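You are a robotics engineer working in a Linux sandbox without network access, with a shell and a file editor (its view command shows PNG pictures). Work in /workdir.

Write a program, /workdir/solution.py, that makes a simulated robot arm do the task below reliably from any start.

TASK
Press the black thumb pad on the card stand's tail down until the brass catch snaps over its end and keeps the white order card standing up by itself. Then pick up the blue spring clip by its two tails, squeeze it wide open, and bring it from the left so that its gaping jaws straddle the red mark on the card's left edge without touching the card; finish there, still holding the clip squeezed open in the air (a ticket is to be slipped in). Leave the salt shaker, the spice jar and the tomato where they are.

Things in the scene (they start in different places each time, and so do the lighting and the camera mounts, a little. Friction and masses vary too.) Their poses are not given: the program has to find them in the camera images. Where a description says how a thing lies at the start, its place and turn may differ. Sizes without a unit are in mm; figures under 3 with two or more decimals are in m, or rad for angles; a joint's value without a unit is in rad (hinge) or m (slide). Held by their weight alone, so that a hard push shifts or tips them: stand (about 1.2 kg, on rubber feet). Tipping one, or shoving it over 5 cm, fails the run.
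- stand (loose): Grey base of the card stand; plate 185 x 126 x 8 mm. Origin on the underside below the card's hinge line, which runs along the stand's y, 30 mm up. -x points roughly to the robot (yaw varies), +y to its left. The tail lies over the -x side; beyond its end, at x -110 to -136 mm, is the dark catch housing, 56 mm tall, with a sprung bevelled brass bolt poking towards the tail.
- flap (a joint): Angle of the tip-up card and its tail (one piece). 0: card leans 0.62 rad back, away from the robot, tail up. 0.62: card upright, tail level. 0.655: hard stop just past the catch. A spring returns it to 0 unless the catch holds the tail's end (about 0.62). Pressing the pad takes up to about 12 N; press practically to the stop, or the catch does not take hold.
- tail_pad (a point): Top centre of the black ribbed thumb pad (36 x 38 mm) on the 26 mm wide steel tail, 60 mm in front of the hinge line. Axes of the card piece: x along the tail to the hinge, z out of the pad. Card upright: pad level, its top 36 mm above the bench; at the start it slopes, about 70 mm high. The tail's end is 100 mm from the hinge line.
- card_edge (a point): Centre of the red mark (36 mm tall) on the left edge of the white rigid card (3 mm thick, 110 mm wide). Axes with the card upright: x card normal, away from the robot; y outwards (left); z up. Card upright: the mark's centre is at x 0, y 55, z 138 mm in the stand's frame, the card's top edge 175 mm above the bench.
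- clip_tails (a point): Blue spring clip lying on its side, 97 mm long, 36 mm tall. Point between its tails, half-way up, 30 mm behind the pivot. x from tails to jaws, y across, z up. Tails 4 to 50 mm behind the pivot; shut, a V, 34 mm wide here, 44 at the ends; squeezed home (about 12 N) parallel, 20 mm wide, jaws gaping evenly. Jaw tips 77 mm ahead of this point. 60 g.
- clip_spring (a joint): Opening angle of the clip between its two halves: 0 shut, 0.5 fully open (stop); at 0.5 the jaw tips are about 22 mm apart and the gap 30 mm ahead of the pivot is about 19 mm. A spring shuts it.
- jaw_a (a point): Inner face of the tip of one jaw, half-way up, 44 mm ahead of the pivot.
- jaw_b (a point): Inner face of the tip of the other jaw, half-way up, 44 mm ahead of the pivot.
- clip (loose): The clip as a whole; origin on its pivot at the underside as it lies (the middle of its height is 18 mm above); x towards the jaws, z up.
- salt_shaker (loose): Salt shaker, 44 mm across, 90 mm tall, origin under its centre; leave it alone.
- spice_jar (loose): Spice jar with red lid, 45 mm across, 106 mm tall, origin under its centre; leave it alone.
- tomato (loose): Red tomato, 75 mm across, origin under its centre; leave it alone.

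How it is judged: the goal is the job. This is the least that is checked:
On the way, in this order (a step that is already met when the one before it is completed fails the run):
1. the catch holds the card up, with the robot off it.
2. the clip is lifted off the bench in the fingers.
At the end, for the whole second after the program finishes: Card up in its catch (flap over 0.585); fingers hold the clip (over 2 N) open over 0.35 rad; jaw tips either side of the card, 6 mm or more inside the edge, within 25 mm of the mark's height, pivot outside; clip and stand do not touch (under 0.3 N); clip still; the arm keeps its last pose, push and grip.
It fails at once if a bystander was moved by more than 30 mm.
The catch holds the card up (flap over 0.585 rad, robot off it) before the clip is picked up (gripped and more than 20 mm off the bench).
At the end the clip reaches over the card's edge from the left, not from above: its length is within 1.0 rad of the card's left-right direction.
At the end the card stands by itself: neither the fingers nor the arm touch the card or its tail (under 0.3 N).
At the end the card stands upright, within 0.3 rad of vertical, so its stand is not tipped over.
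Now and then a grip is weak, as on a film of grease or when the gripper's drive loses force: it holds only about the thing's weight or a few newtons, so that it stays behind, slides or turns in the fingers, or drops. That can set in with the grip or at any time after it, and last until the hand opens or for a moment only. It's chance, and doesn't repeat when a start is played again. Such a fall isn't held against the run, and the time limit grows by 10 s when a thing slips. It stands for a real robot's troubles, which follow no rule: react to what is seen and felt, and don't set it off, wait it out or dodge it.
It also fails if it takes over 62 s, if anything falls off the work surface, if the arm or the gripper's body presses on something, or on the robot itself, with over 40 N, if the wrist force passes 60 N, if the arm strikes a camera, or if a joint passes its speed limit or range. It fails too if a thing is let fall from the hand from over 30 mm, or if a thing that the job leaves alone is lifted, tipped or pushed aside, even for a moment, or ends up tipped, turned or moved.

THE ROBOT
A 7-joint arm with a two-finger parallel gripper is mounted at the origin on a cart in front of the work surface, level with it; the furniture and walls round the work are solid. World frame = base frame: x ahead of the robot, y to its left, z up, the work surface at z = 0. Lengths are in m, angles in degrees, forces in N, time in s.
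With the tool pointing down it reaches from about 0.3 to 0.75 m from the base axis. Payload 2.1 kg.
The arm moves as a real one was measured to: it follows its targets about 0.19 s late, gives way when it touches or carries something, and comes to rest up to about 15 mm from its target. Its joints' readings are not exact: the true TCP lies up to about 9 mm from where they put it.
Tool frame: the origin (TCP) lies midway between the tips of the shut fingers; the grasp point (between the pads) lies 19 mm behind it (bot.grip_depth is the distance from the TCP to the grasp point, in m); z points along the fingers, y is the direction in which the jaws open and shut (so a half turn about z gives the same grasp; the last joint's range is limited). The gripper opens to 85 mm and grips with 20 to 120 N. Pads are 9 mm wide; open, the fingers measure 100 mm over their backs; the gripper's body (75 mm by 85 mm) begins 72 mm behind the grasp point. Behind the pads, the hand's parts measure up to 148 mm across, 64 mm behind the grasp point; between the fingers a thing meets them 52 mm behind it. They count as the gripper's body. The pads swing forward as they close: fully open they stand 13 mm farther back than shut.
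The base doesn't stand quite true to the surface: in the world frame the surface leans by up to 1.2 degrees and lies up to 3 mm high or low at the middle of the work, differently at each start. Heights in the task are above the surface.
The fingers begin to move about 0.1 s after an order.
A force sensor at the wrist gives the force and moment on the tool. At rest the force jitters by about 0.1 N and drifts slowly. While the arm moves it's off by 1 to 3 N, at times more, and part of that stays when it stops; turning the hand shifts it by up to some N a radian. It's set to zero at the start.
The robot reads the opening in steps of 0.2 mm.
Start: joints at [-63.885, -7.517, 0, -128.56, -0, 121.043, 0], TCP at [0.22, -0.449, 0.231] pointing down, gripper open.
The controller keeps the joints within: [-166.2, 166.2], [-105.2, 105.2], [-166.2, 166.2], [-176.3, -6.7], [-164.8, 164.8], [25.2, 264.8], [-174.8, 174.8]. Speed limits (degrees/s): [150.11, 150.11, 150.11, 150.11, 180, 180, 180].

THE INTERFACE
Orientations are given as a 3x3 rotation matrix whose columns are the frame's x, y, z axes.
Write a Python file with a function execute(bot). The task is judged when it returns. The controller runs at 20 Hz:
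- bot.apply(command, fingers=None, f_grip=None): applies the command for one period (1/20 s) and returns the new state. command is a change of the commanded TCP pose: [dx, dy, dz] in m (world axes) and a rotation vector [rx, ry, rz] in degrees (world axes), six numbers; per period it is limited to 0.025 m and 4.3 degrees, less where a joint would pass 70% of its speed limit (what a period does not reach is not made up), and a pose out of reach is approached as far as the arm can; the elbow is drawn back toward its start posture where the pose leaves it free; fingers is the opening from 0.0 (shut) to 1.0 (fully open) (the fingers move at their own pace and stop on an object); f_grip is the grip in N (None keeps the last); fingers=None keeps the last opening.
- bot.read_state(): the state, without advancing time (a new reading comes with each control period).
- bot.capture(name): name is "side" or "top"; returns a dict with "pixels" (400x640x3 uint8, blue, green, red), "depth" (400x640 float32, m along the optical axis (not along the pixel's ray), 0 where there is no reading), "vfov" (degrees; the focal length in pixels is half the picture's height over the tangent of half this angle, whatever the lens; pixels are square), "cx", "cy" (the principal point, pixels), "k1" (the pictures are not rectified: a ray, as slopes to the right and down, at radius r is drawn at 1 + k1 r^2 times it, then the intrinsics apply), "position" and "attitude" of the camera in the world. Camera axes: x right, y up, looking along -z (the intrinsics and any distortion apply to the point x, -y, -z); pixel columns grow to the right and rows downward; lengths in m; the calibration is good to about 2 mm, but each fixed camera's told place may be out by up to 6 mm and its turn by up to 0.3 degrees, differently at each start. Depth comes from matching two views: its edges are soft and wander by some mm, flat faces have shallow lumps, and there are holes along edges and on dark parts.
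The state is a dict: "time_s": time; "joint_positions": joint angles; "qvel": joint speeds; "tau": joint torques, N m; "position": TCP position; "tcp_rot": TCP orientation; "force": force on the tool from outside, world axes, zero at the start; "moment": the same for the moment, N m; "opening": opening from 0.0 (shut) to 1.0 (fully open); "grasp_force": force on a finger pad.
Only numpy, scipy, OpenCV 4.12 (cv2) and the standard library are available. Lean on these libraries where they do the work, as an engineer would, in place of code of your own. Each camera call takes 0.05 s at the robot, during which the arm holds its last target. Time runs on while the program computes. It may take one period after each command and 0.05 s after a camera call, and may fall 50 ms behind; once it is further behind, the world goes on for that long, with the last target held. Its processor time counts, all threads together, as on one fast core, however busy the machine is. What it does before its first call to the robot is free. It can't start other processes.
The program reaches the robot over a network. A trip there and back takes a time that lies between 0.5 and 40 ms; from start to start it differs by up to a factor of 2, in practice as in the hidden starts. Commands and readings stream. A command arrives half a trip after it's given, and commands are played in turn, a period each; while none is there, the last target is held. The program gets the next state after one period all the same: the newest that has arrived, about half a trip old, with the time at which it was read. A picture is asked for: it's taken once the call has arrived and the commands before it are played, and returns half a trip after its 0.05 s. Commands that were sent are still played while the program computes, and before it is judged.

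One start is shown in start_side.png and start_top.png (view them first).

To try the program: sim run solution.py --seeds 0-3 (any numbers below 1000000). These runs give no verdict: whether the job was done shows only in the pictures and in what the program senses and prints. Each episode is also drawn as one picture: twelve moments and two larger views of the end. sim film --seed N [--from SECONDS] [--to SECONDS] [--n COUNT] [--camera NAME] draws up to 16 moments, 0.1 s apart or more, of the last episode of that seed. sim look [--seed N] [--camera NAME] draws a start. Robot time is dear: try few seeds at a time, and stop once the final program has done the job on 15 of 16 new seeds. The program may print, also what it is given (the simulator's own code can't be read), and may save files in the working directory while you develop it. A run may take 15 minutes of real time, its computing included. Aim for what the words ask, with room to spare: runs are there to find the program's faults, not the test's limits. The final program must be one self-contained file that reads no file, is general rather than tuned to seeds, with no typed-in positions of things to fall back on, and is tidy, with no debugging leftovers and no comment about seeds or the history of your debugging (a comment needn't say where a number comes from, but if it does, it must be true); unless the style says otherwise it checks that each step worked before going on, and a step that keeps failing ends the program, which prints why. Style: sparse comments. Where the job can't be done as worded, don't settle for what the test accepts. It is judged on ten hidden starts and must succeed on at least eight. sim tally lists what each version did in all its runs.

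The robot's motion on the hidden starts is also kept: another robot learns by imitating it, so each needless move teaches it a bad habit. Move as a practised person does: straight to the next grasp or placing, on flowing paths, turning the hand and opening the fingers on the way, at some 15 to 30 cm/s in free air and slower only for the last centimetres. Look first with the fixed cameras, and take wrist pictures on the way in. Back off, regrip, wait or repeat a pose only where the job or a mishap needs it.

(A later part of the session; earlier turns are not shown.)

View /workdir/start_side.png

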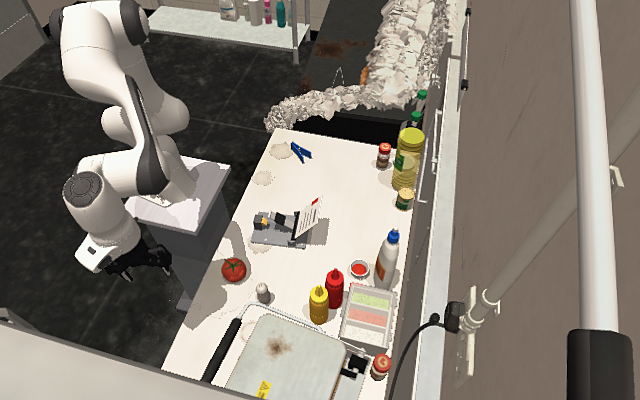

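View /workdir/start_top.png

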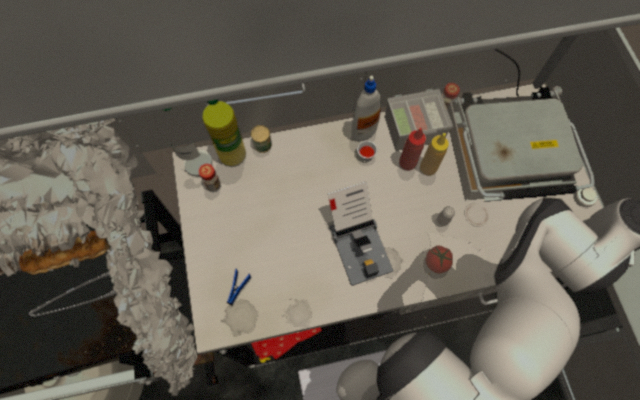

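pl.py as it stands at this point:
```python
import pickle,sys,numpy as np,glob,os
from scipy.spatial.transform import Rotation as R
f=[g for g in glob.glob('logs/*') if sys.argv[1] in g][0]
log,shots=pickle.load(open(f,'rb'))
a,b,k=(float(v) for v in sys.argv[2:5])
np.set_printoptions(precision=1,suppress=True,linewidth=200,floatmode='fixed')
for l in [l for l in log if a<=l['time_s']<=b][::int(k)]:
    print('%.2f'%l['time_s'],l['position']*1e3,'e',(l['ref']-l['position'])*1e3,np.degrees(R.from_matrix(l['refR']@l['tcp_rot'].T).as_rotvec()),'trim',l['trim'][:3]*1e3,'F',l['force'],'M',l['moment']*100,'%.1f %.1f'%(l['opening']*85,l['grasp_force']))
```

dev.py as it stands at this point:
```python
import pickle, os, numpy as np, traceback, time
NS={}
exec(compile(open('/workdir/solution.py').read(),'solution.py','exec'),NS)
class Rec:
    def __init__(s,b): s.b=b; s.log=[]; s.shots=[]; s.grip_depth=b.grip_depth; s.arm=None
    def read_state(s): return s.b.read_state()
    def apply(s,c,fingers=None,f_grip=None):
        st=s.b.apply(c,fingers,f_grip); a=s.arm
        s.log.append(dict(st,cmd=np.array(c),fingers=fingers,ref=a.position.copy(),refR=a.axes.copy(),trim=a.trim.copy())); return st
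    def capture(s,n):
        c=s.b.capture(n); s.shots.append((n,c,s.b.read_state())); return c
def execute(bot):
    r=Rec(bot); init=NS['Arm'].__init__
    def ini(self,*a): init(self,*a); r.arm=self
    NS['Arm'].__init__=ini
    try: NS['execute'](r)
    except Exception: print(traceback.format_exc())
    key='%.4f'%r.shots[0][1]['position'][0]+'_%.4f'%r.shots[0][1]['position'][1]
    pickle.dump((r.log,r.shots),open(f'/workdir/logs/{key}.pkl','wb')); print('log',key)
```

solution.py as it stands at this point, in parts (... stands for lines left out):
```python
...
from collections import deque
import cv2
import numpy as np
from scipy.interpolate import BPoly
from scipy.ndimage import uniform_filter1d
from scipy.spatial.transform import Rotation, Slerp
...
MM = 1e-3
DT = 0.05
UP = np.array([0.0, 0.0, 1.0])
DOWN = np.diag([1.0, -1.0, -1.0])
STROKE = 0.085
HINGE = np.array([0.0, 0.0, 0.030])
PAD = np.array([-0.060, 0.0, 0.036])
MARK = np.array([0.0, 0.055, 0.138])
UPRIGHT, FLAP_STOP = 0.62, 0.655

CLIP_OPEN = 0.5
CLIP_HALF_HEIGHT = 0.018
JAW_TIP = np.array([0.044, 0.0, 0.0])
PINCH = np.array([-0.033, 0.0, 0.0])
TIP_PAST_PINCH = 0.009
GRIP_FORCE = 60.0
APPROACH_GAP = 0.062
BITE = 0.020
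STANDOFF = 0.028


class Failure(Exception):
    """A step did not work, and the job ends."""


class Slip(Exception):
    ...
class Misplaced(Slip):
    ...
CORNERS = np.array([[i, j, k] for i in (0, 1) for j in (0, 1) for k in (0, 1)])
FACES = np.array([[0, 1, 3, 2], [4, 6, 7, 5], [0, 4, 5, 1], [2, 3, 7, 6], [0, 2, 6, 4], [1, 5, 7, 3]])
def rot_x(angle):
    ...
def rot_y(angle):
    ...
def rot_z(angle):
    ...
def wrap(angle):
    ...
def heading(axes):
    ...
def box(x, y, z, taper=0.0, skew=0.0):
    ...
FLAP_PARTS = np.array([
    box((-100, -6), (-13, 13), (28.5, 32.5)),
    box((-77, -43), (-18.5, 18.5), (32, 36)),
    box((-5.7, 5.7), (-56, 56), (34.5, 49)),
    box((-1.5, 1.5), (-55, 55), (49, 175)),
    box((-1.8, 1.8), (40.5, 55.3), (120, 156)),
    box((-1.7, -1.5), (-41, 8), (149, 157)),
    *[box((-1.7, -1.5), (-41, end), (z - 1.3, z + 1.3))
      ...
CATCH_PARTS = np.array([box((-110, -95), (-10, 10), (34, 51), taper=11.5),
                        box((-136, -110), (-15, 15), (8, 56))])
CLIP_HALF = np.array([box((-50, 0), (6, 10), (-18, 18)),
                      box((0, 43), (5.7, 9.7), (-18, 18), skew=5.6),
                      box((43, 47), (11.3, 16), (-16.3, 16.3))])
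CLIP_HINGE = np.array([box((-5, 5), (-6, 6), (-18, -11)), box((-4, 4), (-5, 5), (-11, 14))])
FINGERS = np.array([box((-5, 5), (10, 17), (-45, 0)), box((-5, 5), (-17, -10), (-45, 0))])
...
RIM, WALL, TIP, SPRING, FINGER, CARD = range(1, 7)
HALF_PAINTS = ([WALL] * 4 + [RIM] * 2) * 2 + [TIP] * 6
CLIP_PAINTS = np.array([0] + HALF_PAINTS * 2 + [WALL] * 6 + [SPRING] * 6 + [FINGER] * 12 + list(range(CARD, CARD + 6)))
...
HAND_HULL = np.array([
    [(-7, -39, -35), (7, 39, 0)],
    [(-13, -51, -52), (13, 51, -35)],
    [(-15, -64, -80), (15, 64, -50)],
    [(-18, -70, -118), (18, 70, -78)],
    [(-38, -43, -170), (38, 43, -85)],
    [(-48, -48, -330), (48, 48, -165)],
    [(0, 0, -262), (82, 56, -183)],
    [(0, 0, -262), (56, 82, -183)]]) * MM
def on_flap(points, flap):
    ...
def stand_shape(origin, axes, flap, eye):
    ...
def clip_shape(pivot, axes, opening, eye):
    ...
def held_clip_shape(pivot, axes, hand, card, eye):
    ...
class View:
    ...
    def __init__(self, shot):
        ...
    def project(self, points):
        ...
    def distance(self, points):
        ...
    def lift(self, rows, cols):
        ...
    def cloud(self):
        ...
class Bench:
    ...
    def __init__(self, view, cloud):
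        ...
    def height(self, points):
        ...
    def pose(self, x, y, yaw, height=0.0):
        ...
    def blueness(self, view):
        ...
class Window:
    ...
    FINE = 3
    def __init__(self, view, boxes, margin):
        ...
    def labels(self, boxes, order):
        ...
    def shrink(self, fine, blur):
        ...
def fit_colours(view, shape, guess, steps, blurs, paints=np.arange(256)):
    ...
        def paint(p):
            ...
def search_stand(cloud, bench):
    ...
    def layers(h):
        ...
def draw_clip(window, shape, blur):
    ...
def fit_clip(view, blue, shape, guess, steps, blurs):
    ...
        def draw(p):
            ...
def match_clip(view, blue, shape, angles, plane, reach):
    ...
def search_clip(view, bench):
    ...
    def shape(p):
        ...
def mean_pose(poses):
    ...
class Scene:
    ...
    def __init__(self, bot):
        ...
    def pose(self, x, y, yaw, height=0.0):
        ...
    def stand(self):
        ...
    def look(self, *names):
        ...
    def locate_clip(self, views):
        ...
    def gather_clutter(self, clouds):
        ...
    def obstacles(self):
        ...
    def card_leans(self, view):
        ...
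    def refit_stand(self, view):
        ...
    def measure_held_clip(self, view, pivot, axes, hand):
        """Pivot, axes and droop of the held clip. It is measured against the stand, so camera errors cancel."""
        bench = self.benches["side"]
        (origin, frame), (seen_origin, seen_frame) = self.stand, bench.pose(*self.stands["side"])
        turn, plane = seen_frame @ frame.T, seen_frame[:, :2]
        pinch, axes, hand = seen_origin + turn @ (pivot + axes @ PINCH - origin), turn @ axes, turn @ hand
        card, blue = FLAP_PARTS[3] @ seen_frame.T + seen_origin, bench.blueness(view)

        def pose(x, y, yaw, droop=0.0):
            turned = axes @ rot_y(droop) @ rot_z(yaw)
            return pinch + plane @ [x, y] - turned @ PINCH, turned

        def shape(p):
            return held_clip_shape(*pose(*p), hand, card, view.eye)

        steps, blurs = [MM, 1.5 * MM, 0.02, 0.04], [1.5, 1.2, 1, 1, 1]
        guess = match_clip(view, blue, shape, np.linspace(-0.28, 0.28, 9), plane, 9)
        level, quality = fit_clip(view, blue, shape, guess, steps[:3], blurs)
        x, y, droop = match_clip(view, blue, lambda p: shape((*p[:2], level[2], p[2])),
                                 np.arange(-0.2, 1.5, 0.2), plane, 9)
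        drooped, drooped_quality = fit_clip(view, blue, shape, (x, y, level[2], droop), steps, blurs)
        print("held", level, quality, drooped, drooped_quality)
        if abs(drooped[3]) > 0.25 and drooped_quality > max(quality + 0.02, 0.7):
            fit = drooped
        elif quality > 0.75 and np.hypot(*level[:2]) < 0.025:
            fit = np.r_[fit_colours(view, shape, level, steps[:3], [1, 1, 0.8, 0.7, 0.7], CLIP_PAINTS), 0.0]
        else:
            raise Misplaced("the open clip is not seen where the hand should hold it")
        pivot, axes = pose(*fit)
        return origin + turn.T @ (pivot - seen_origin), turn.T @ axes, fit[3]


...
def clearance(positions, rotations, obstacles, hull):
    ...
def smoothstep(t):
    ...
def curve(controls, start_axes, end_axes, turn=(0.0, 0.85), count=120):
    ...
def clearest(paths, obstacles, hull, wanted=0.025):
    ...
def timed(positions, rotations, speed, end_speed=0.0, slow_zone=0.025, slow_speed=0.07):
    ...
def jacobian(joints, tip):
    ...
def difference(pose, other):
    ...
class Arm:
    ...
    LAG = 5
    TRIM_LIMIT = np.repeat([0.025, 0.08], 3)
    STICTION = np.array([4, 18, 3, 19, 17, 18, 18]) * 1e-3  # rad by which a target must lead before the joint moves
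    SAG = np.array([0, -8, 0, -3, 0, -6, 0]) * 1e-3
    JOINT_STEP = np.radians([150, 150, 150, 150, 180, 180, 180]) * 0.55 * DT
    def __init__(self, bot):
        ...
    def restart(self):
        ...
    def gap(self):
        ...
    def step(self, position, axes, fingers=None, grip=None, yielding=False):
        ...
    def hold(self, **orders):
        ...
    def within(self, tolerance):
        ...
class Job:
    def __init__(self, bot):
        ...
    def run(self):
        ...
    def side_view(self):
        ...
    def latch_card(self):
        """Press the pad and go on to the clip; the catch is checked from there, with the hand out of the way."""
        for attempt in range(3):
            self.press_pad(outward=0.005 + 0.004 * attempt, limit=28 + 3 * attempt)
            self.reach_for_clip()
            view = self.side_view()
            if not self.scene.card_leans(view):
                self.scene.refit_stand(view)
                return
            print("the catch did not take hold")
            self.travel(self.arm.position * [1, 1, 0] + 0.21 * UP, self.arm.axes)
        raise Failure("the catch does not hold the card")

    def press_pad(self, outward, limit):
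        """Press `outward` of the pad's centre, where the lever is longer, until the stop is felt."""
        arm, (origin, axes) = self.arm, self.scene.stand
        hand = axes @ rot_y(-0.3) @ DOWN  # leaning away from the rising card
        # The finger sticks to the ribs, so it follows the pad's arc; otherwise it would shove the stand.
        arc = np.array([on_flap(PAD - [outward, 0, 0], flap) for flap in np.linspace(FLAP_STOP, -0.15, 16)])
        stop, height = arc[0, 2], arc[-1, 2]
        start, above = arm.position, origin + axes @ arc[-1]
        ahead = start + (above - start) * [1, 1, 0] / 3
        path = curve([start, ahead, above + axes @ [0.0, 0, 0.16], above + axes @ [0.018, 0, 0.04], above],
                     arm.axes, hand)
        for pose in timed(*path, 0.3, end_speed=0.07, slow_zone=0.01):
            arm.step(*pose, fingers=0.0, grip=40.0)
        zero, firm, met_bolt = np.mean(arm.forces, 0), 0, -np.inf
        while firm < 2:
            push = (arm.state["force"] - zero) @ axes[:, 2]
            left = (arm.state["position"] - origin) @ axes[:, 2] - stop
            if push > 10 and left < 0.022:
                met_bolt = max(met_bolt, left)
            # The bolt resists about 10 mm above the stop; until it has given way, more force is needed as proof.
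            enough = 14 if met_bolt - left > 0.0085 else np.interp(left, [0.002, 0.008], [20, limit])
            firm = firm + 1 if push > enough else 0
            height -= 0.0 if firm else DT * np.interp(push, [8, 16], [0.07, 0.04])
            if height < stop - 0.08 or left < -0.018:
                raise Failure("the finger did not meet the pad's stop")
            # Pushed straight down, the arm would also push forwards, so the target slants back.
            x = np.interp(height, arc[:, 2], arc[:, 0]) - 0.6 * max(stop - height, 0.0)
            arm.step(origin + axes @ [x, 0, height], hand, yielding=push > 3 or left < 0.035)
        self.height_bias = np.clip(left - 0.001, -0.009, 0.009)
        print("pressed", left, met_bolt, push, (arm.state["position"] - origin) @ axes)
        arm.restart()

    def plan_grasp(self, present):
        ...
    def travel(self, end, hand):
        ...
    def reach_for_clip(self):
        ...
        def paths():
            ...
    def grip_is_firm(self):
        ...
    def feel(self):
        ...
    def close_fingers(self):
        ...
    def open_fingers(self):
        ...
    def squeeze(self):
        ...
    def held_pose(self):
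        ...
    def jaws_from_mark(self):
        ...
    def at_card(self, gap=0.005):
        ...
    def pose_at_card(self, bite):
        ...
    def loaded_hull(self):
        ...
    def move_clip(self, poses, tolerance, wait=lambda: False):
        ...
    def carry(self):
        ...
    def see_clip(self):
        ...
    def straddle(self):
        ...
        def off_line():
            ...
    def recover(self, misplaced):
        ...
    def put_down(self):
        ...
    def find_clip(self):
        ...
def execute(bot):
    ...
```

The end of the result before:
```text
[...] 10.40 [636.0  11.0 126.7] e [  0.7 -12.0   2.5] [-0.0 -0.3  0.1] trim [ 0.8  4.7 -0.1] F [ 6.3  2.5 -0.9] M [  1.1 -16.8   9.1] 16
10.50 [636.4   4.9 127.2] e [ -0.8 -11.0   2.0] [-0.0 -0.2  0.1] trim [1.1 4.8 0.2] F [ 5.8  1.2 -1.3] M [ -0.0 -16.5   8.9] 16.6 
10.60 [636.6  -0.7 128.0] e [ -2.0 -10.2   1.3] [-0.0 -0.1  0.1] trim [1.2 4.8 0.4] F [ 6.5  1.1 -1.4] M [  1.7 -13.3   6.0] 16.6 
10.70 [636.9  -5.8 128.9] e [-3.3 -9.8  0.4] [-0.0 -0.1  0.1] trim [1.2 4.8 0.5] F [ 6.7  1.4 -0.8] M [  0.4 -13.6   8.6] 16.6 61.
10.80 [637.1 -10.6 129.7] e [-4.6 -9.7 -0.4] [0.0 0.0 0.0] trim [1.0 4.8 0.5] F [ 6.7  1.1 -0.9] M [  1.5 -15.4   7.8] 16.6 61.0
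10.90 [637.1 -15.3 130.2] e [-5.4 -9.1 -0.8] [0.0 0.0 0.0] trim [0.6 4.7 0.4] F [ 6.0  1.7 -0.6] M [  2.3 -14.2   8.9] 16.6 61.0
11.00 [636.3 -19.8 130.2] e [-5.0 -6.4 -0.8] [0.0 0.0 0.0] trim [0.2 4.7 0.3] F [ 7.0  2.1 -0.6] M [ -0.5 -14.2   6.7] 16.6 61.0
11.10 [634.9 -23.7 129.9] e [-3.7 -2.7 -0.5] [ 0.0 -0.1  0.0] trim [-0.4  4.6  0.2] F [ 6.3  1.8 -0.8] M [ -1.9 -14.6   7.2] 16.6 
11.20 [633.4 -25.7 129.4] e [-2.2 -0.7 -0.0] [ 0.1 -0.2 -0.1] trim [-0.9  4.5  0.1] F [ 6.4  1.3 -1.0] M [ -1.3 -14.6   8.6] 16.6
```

```bash
cd /workdir; sim tally; sim film --seed 6 --from 6 --to 8.5 --n 12; python3 pl.py 0.0923 6.2 8.6 2 | cut -c1-160
```

View /workdir/pics/film_27_6.png

```text
version 1, cap.py: 12 runs, on seeds 0-11; peak wrist force 0 N, highest fall 0 mm, largest shift of a thing to be left alone 2 mm
version 2, dev.py: 15 runs, on seeds 0-7; peak wrist force 55 N, highest fall 0 mm, largest shift of a thing to be left alone 2 mm
The program as it stands hasn't run.
picture: /workdir/pics/part_1_6.png
6.22 [643.3 258.7  67.6] e [  9.6  12.3 -25.6] [-0.1  0.3 -0.2] trim [ 2.7 -2.2  0.4] F [-3.6  1.2  2.4] M [-29.1  30.2  -1.5] 61.9 0.0
6.33 [646.7 265.4  54.0] e [  7.1   8.1 -18.4] [-0.1  0.1 -0.2] trim [ 3.0 -2.1  0.0] F [-2.8  1.6  0.4] M [-32.4  31.5  -1.8] 61.9 0.0
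6.42 [649.8 268.6  42.9] e [  5.0   7.1 -13.9] [-0.1 -0.0 -0.1] trim [ 3.4 -1.9 -0.2] F [-2.6  2.0  0.9] M [-34.9  30.4  -0.3] 61.9 0.0
6.53 [652.5 270.3  34.9] e [  3.0   7.0 -11.4] [-0.1 -0.0 -0.0] trim [ 3.7 -1.6 -0.2] F [-3.1  0.4  0.4] M [-37.9  31.8  -2.7] 61.9 0.0
6.62 [654.6 272.0  29.0] e [ 1.2  6.3 -8.6] [-0.1 -0.0  0.0] trim [ 3.8 -1.3 -0.2] F [-2.9 -0.4  0.5] M [-37.9  29.2  -2.2] 61.9 0.0
6.72 [655.9 274.0  24.7] e [ 0.1  4.6 -5.4] [-0.1  0.0 -0.0] trim [ 3.8 -0.8 -0.2] F [-2.4  1.0  0.8] M [-35.8  30.6  -2.1] 61.9 0.0
6.83 [656.5 276.0  21.9] e [-0.5  2.6 -2.6] [-0.1  0.0 -0.1] trim [ 3.7 -0.3 -0.4] F [-2.4  0.5  1.5] M [-35.0  32.6  -3.0] 61.9 0.0
6.97 [655.6 277.9  19.5] e [ 0.4  0.7 -0.2] [-0.1 -0.1 -0.1] trim [ 3.6 -0.1 -0.5] F [-2.9  0.6  1.3] M [-36.5  31.5  -4.4] 61.9 0.0
7.08 [655.4 278.3  19.4] e [ 0.6  0.3 -0.1] [-0.1 -0.2 -0.2] trim [ 3.7 -0.0 -0.5] F [-2.9  0.6  1.1] M [-37.0  31.2  -3.5] 48.7 0.0
7.17 [656.5 278.4  20.2] e [-0.4  0.2 -0.9] [-0.1 -0.0 -0.1] trim [ 3.8 -0.0 -0.5] F [-2.9  0.5  6.2] M [16.9 12.8 -0.3] 34.0 10.6
7.28 [659.4 279.1  23.6] e [-3.4 -0.5 -4.2] [-0.2  0.4 -0.1] trim [ 3.8 -0.0 -0.5] F [-2.2  0.1  4.2] M [-24.9  27.4  -5.8] 19.5 42.5
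7.38 [659.8 279.0  23.9] e [-3.8 -0.4 -2.9] [-0.2  0.4 -0.1] trim [ 3.5 -0.0 -0.9] F [-2.9  0.6  2.8] M [-26.1  32.9  -1.5] 18.2 53.9
7.47 [659.7 279.0  23.8] e [-3.8 -0.9  3.9] [-0.2  0.4 -0.1] trim [ 2.9 -0.1 -1.6] F [-2.4  0.4  4.1] M [-14.5  16.6  -8.3] 18.2 54.2
7.58 [659.3 278.9  24.0] e [-4.3 -3.9 17.2] [-0.2  0.3 -0.0] trim [ 2.6 -0.1 -2.0] F [-2.6  0.2  1.0] M [-33.8  23.5  -4.5] 18.2 53.7
7.67 [657.7 277.8  25.9] e [ -5.3 -12.0  33.6] [-0.1 -0.1  0.4] trim [ 2.5 -0.1 -2.0] F [-2.3  0.7 -0.8] M [-42.5  35.7  -3.4] 18.2 53.5
7.78 [657.4 274.9  34.4] e [ -8.7 -22.6  40.7] [-0.5 -0.1  4.4] trim [ 2.4 -0.1 -2.0] F [-2.5  1.1 -0.3] M [-37.8  32.4  -1.8] 18.2 53.5
7.88 [655.9 268.0  49.8] e [-10.5 -28.0  35.5] [-1.0  0.0  8.7] trim [ 2.4 -0.1 -1.8] F [-2.7  1.2  1.2] M [-32.0  29.6  -2.4] 18.2 53.5
7.97 [654.2 255.7  68.7] e [-11.9 -26.6  24.0] [-1.3  0.4 11.1] trim [ 2.2 -0.2 -1.5] F [-3.7 -0.4 -0.1] M [-37.6  31.9  -3.4] 18.2 53.5
8.07 [654.4 240.6  88.9] e [-14.8 -21.9   9.8] [-1.6  1.1 12.5] trim [ 2.0 -0.3 -1.4] F [-3.5 -2.0  0.2] M [-41.1  25.4  -4.3] 18.2 53.5
8.18 [653.0 226.1 104.9] e [-16.1 -17.1  -1.3] [-1.7  1.4 13.3] trim [ 1.5 -0.3 -1.6] F [-3.0 -0.8  2.2] M [-41.1  23.0  -5.6] 18.2 53.5
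8.28 [649.2 213.8 114.0] e [-14.8 -14.2  -6.0] [-1.7  1.3 13.7] trim [ 1.0 -0.1 -2.3] F [-3.7 -0.5  0.5] M [-38.7  22.0  -8.8] 18.2 53.5
8.38 [643.3 203.7 116.1] e [-11.4 -13.3  -4.3] [-1.7  0.8 13.9] trim [ 0.5  0.2 -3.0] F [-5.5 -1.3  0.8] M [-37.0  17.9  -9.0] 18.2 53.5
8.47 [635.8 194.4 114.3] e [ -6.3 -13.2   1.0] [-1.4  0.0 14.0] trim [ 0.2  0.5 -3.7] F [-5.8 -0.1 -0.0] M [-37.8  21.6 -10.1] 18.2 53.5
8.57 [632.1 186.4 114.8] e [ -5.0 -14.4   3.7] [-1.4 -0.3 14.0] trim [ 0.1  0.8 -4.0] F [-6.1 -1.2 -0.7] M [-35.5  20.6 -12.5] 18.2 53.5
```

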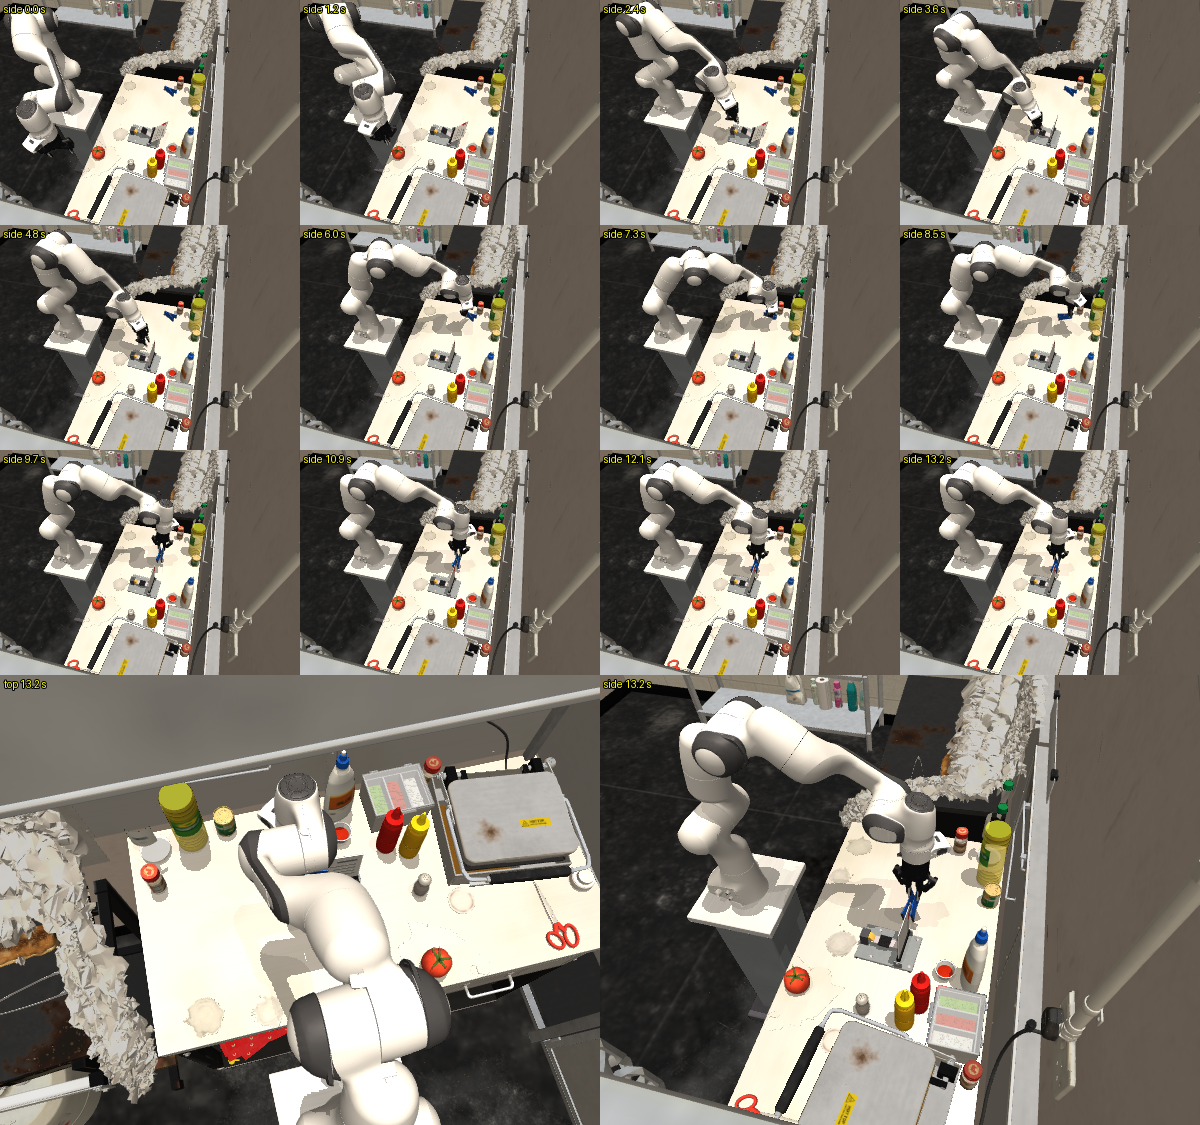

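```bash
cd /workdir; python3 - <<'E'
s=open('solution.py').read()
def rep(a,b):
    global s
    assert s.count(a)==1,a
    s=s.replace(a,b)
rep("outward=0.005 + 0.004 * attempt","outward=0.002 + 0.005 * attempt")
rep("end_speed=0.07, slow_zone=0.01","end_speed=0.07, slow_zone=0.02")
rep("STANDOFF = 0.028","STANDOFF = 0.022")
rep("PINCH = np.array([-0.033","PINCH = np.array([-0.034")
rep("if abs(drooped[3]) > 0.25 and","if drooped[3] > 0.25 and")
open('solution.py','w').write(s)
s=open('dev.py').read()
rep("        st=s.b.apply(c,fingers,f_grip); a=s.arm\n","""        j=s.job; now=s.b.read_state(); jm=None
        if j is not None and getattr(j,'pivot_in_hand',None) is not None and now['grasp_force']>30: jm=j.jaws_from_mark()
        kind,where=FAULT
        if kind and s.n==0 and jm is not None and (now['position'][2]>.07 if where=='lift' else jm[1]<float(where) and abs(jm[2])<.03): s.n=1;print('FAULT',kind,now['time_s'])
        if s.n>0:
            s.n+=1
            if kind=='weak':
                if fingers is not None and fingers>.5: s.n=-1
                else: fingers=float(FAULT_GAP)/85
            elif s.n<int(kind): fingers=float(FAULT_GAP)/85
            else: fingers=0.;s.n=-1
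        st=s.b.apply(c,fingers,f_grip); a=s.arm
""")
rep("trim=a.trim.copy()","trim=a.trim.copy(),jm=jm")
rep("s.arm=None","s.arm=None; s.job=None; s.n=0")
rep("class Rec:","F=open('/workdir/fault.txt').read().split() or ['','',0]\nFAULT=F[:2];FAULT_GAP=F[2]\nclass Rec:")
rep("    try: NS","    run=NS['Job'].run\n    def rn(self): r.job=self; run(self)\n    NS['Job'].run=rn\n    try: NS")
rep("    key=","    a=[l['jm'][0] for l in r.log if l['jm'] is not None and -.04<l['jm'][1]<.003 and abs(l['jm'][2])<.03]\n    if a: print('worst across',np.round(np.abs(a).max()*1e3,1))\n    key=")
open('dev.py','w').write(s)
E
echo "8 lift 60" > fault.txt; sim run dev.py --seeds 8,9 | cut -c1-170 | grep -v refit; echo "weak 0.06 30" > fault.txt; sim run dev.py --seeds 10 | cut -c1-170| grep -v refit;  echo "weak -0.014 30" > fault.txt; sim run dev.py --seeds 11 | cut -c1-170| grep -v refit
```

```text
seed 8: ran (16.51 s, 0.43 s of it while the program computed)
  peaks (forces smoothed over 0.04 s; joint_speed as a share of its limit): {'wrist_N': 26.79, 'joint_speed': 0.42}
  printed:
    grasp 0.10696548 0.10696548 [0. 0.]
    pressed 0.0004778217916375574 0.013105882775752677 30.538359912528563 [-6.19624608e-02  9.17394428e-06  3.52067002e-02]
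    FAULT 8 8.075
    at 8.3 s: the grip gave way (gap 30 mm, 6 N)
    grasp 0.05521497 0.05521497 [0. 0.]
    held [-0.00466333  0.00356276  0.07909584] 0.8674378051944416 [-0.00389559 -0.003042    0.06851818 -0.06124157] 0.8987893834180212
    miss [ 0.00249712  0.02783439 -0.00089732]
    held [ 0.00036604 -0.00506515 -0.01755362] 0.8640519074991573 [ 0.00031036 -0.00703105 -0.01636945 -0.03319572] 0.8725580953184476
    miss [ 0.00027792 -0.01810191 -0.00141299]
    done: the card is latched and the open clip straddles the mark
    worst across 0.7
    log 0.0735_0.1390
seed 9: ran (21.62 s, 0.51 s of it while the program computed)
  peaks (forces smoothed over 0.04 s; joint_speed as a share of its limit): {'wrist_N': 37.09, 'joint_speed': 0.48}
  printed:
    grasp 0.0111663565 0.03192464 [ 0. 10.]
    pressed 0.0008120308533847223 0.015649954438332524 36.76355884945017 [-0.06286356  0.00159128  0.03579052]
    FAULT 8 8.3917
    at 8.6 s: the grip gave way (gap 31 mm, 6 N)
    grasp 0.023343133 0.023343133 [0. 0.]
    the fingers came down on something
    at 10.9 s: the fingers did not get down round the tails
    grasp 0.02301655 0.02301655 [0. 0.]
    the fingers came down on something
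    at 12.2 s: the fingers did not get down round the tails
    grasp 0.0196939 0.0196939 [0. 0.]
    at 14.4 s: no firm grip (gap 36 mm, 55 N)
    stopped: the clip is not to be found lying on its side
    log 0.0809_0.1351
seed 8 drawn, picture: /workdir/pics/film_29_8.png
seed 9 drawn, picture: /workdir/pics/film_29_9.png
2 run
seed 10: ran (18.16 s, 0.69 s of it while the program computed)
  peaks (forces smoothed over 0.04 s; joint_speed as a share of its limit): {'wrist_N': 30.86, 'joint_speed': 0.42}
  printed:
    grasp 0.11440066 0.11440066 [0. 0.]
    pressed 0.0010109706277937475 0.0145756806723151 27.57532763101872 [-0.06248412 -0.00175456  0.03556036]
    FAULT weak 8.7667
    at 9.0 s: the grip gave way (gap 30 mm, 7 N)
    grasp 0.046126112 0.046126112 [0. 0.]
    held [-0.00448704 -0.00262767  0.23771096] 0.9010369798184757 [-0.00396795 -0.00362221  0.23443441  0.00242639] 0.9049452313135531
    miss [ 0.0135873   0.02450147 -0.00113658]
    held [-0.00048778 -0.00134409 -0.01819495] 0.9137949161885726 [-0.00064946  0.0016522  -0.02760088  0.04109818] 0.914081105406564
    miss [-0.00440933 -0.02078887 -0.0012237 ]
    held [-0.00035467 -0.00206117  0.00369849] 0.9195371715634472 [ 0.00053649  0.00209708 -0.03204925  0.06893539] 0.903559364295707
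    miss [-0.00194169 -0.01849729  0.00053904]
    done: the card is latched and the open clip straddles the mark
    worst across 4.7
    log 0.0963_0.1163
seed 10 drawn, picture: /workdir/pics/film_30_10.png
1 run
seed 11: ran (13.59 s, 0.38 s of it while the program computed)
  peaks (forces smoothed over 0.04 s; joint_speed as a share of its limit): {'wrist_N': 27.46, 'joint_speed': 0.45}
  printed:
    grasp 0.109601386 0.109601386 [0. 0.]
    pressed 0.0004505836047417264 0.012728803651348548 26.473043557324207 [-0.0679656  -0.00173042  0.03497713]
    held [-0.01000462  0.01318136  0.02196029] 0.9089763324848402 [-0.01023335  0.01320172  0.02887155 -0.00274725] 0.9107576918761293
    miss [-0.01349052  0.03823334 -0.00174439]
    FAULT weak 10.9
    at 11.1 s: the grip gave way (gap 29 mm, 6 N)
    held [ 0.00228062 -0.00253266 -0.02085204] 0.9204357465110001 [ 0.00314007 -0.00504555 -0.0172208  -0.05511316] 0.9203842341499788
    miss [-0.00075011 -0.02100889  0.00053164]
    done: the card is latched and the open clip straddles the mark
    worst across 2.2
    log 0.0561_0.1374
seed 11 drawn, picture: /workdir/pics/film_31_11.png
1 run
```

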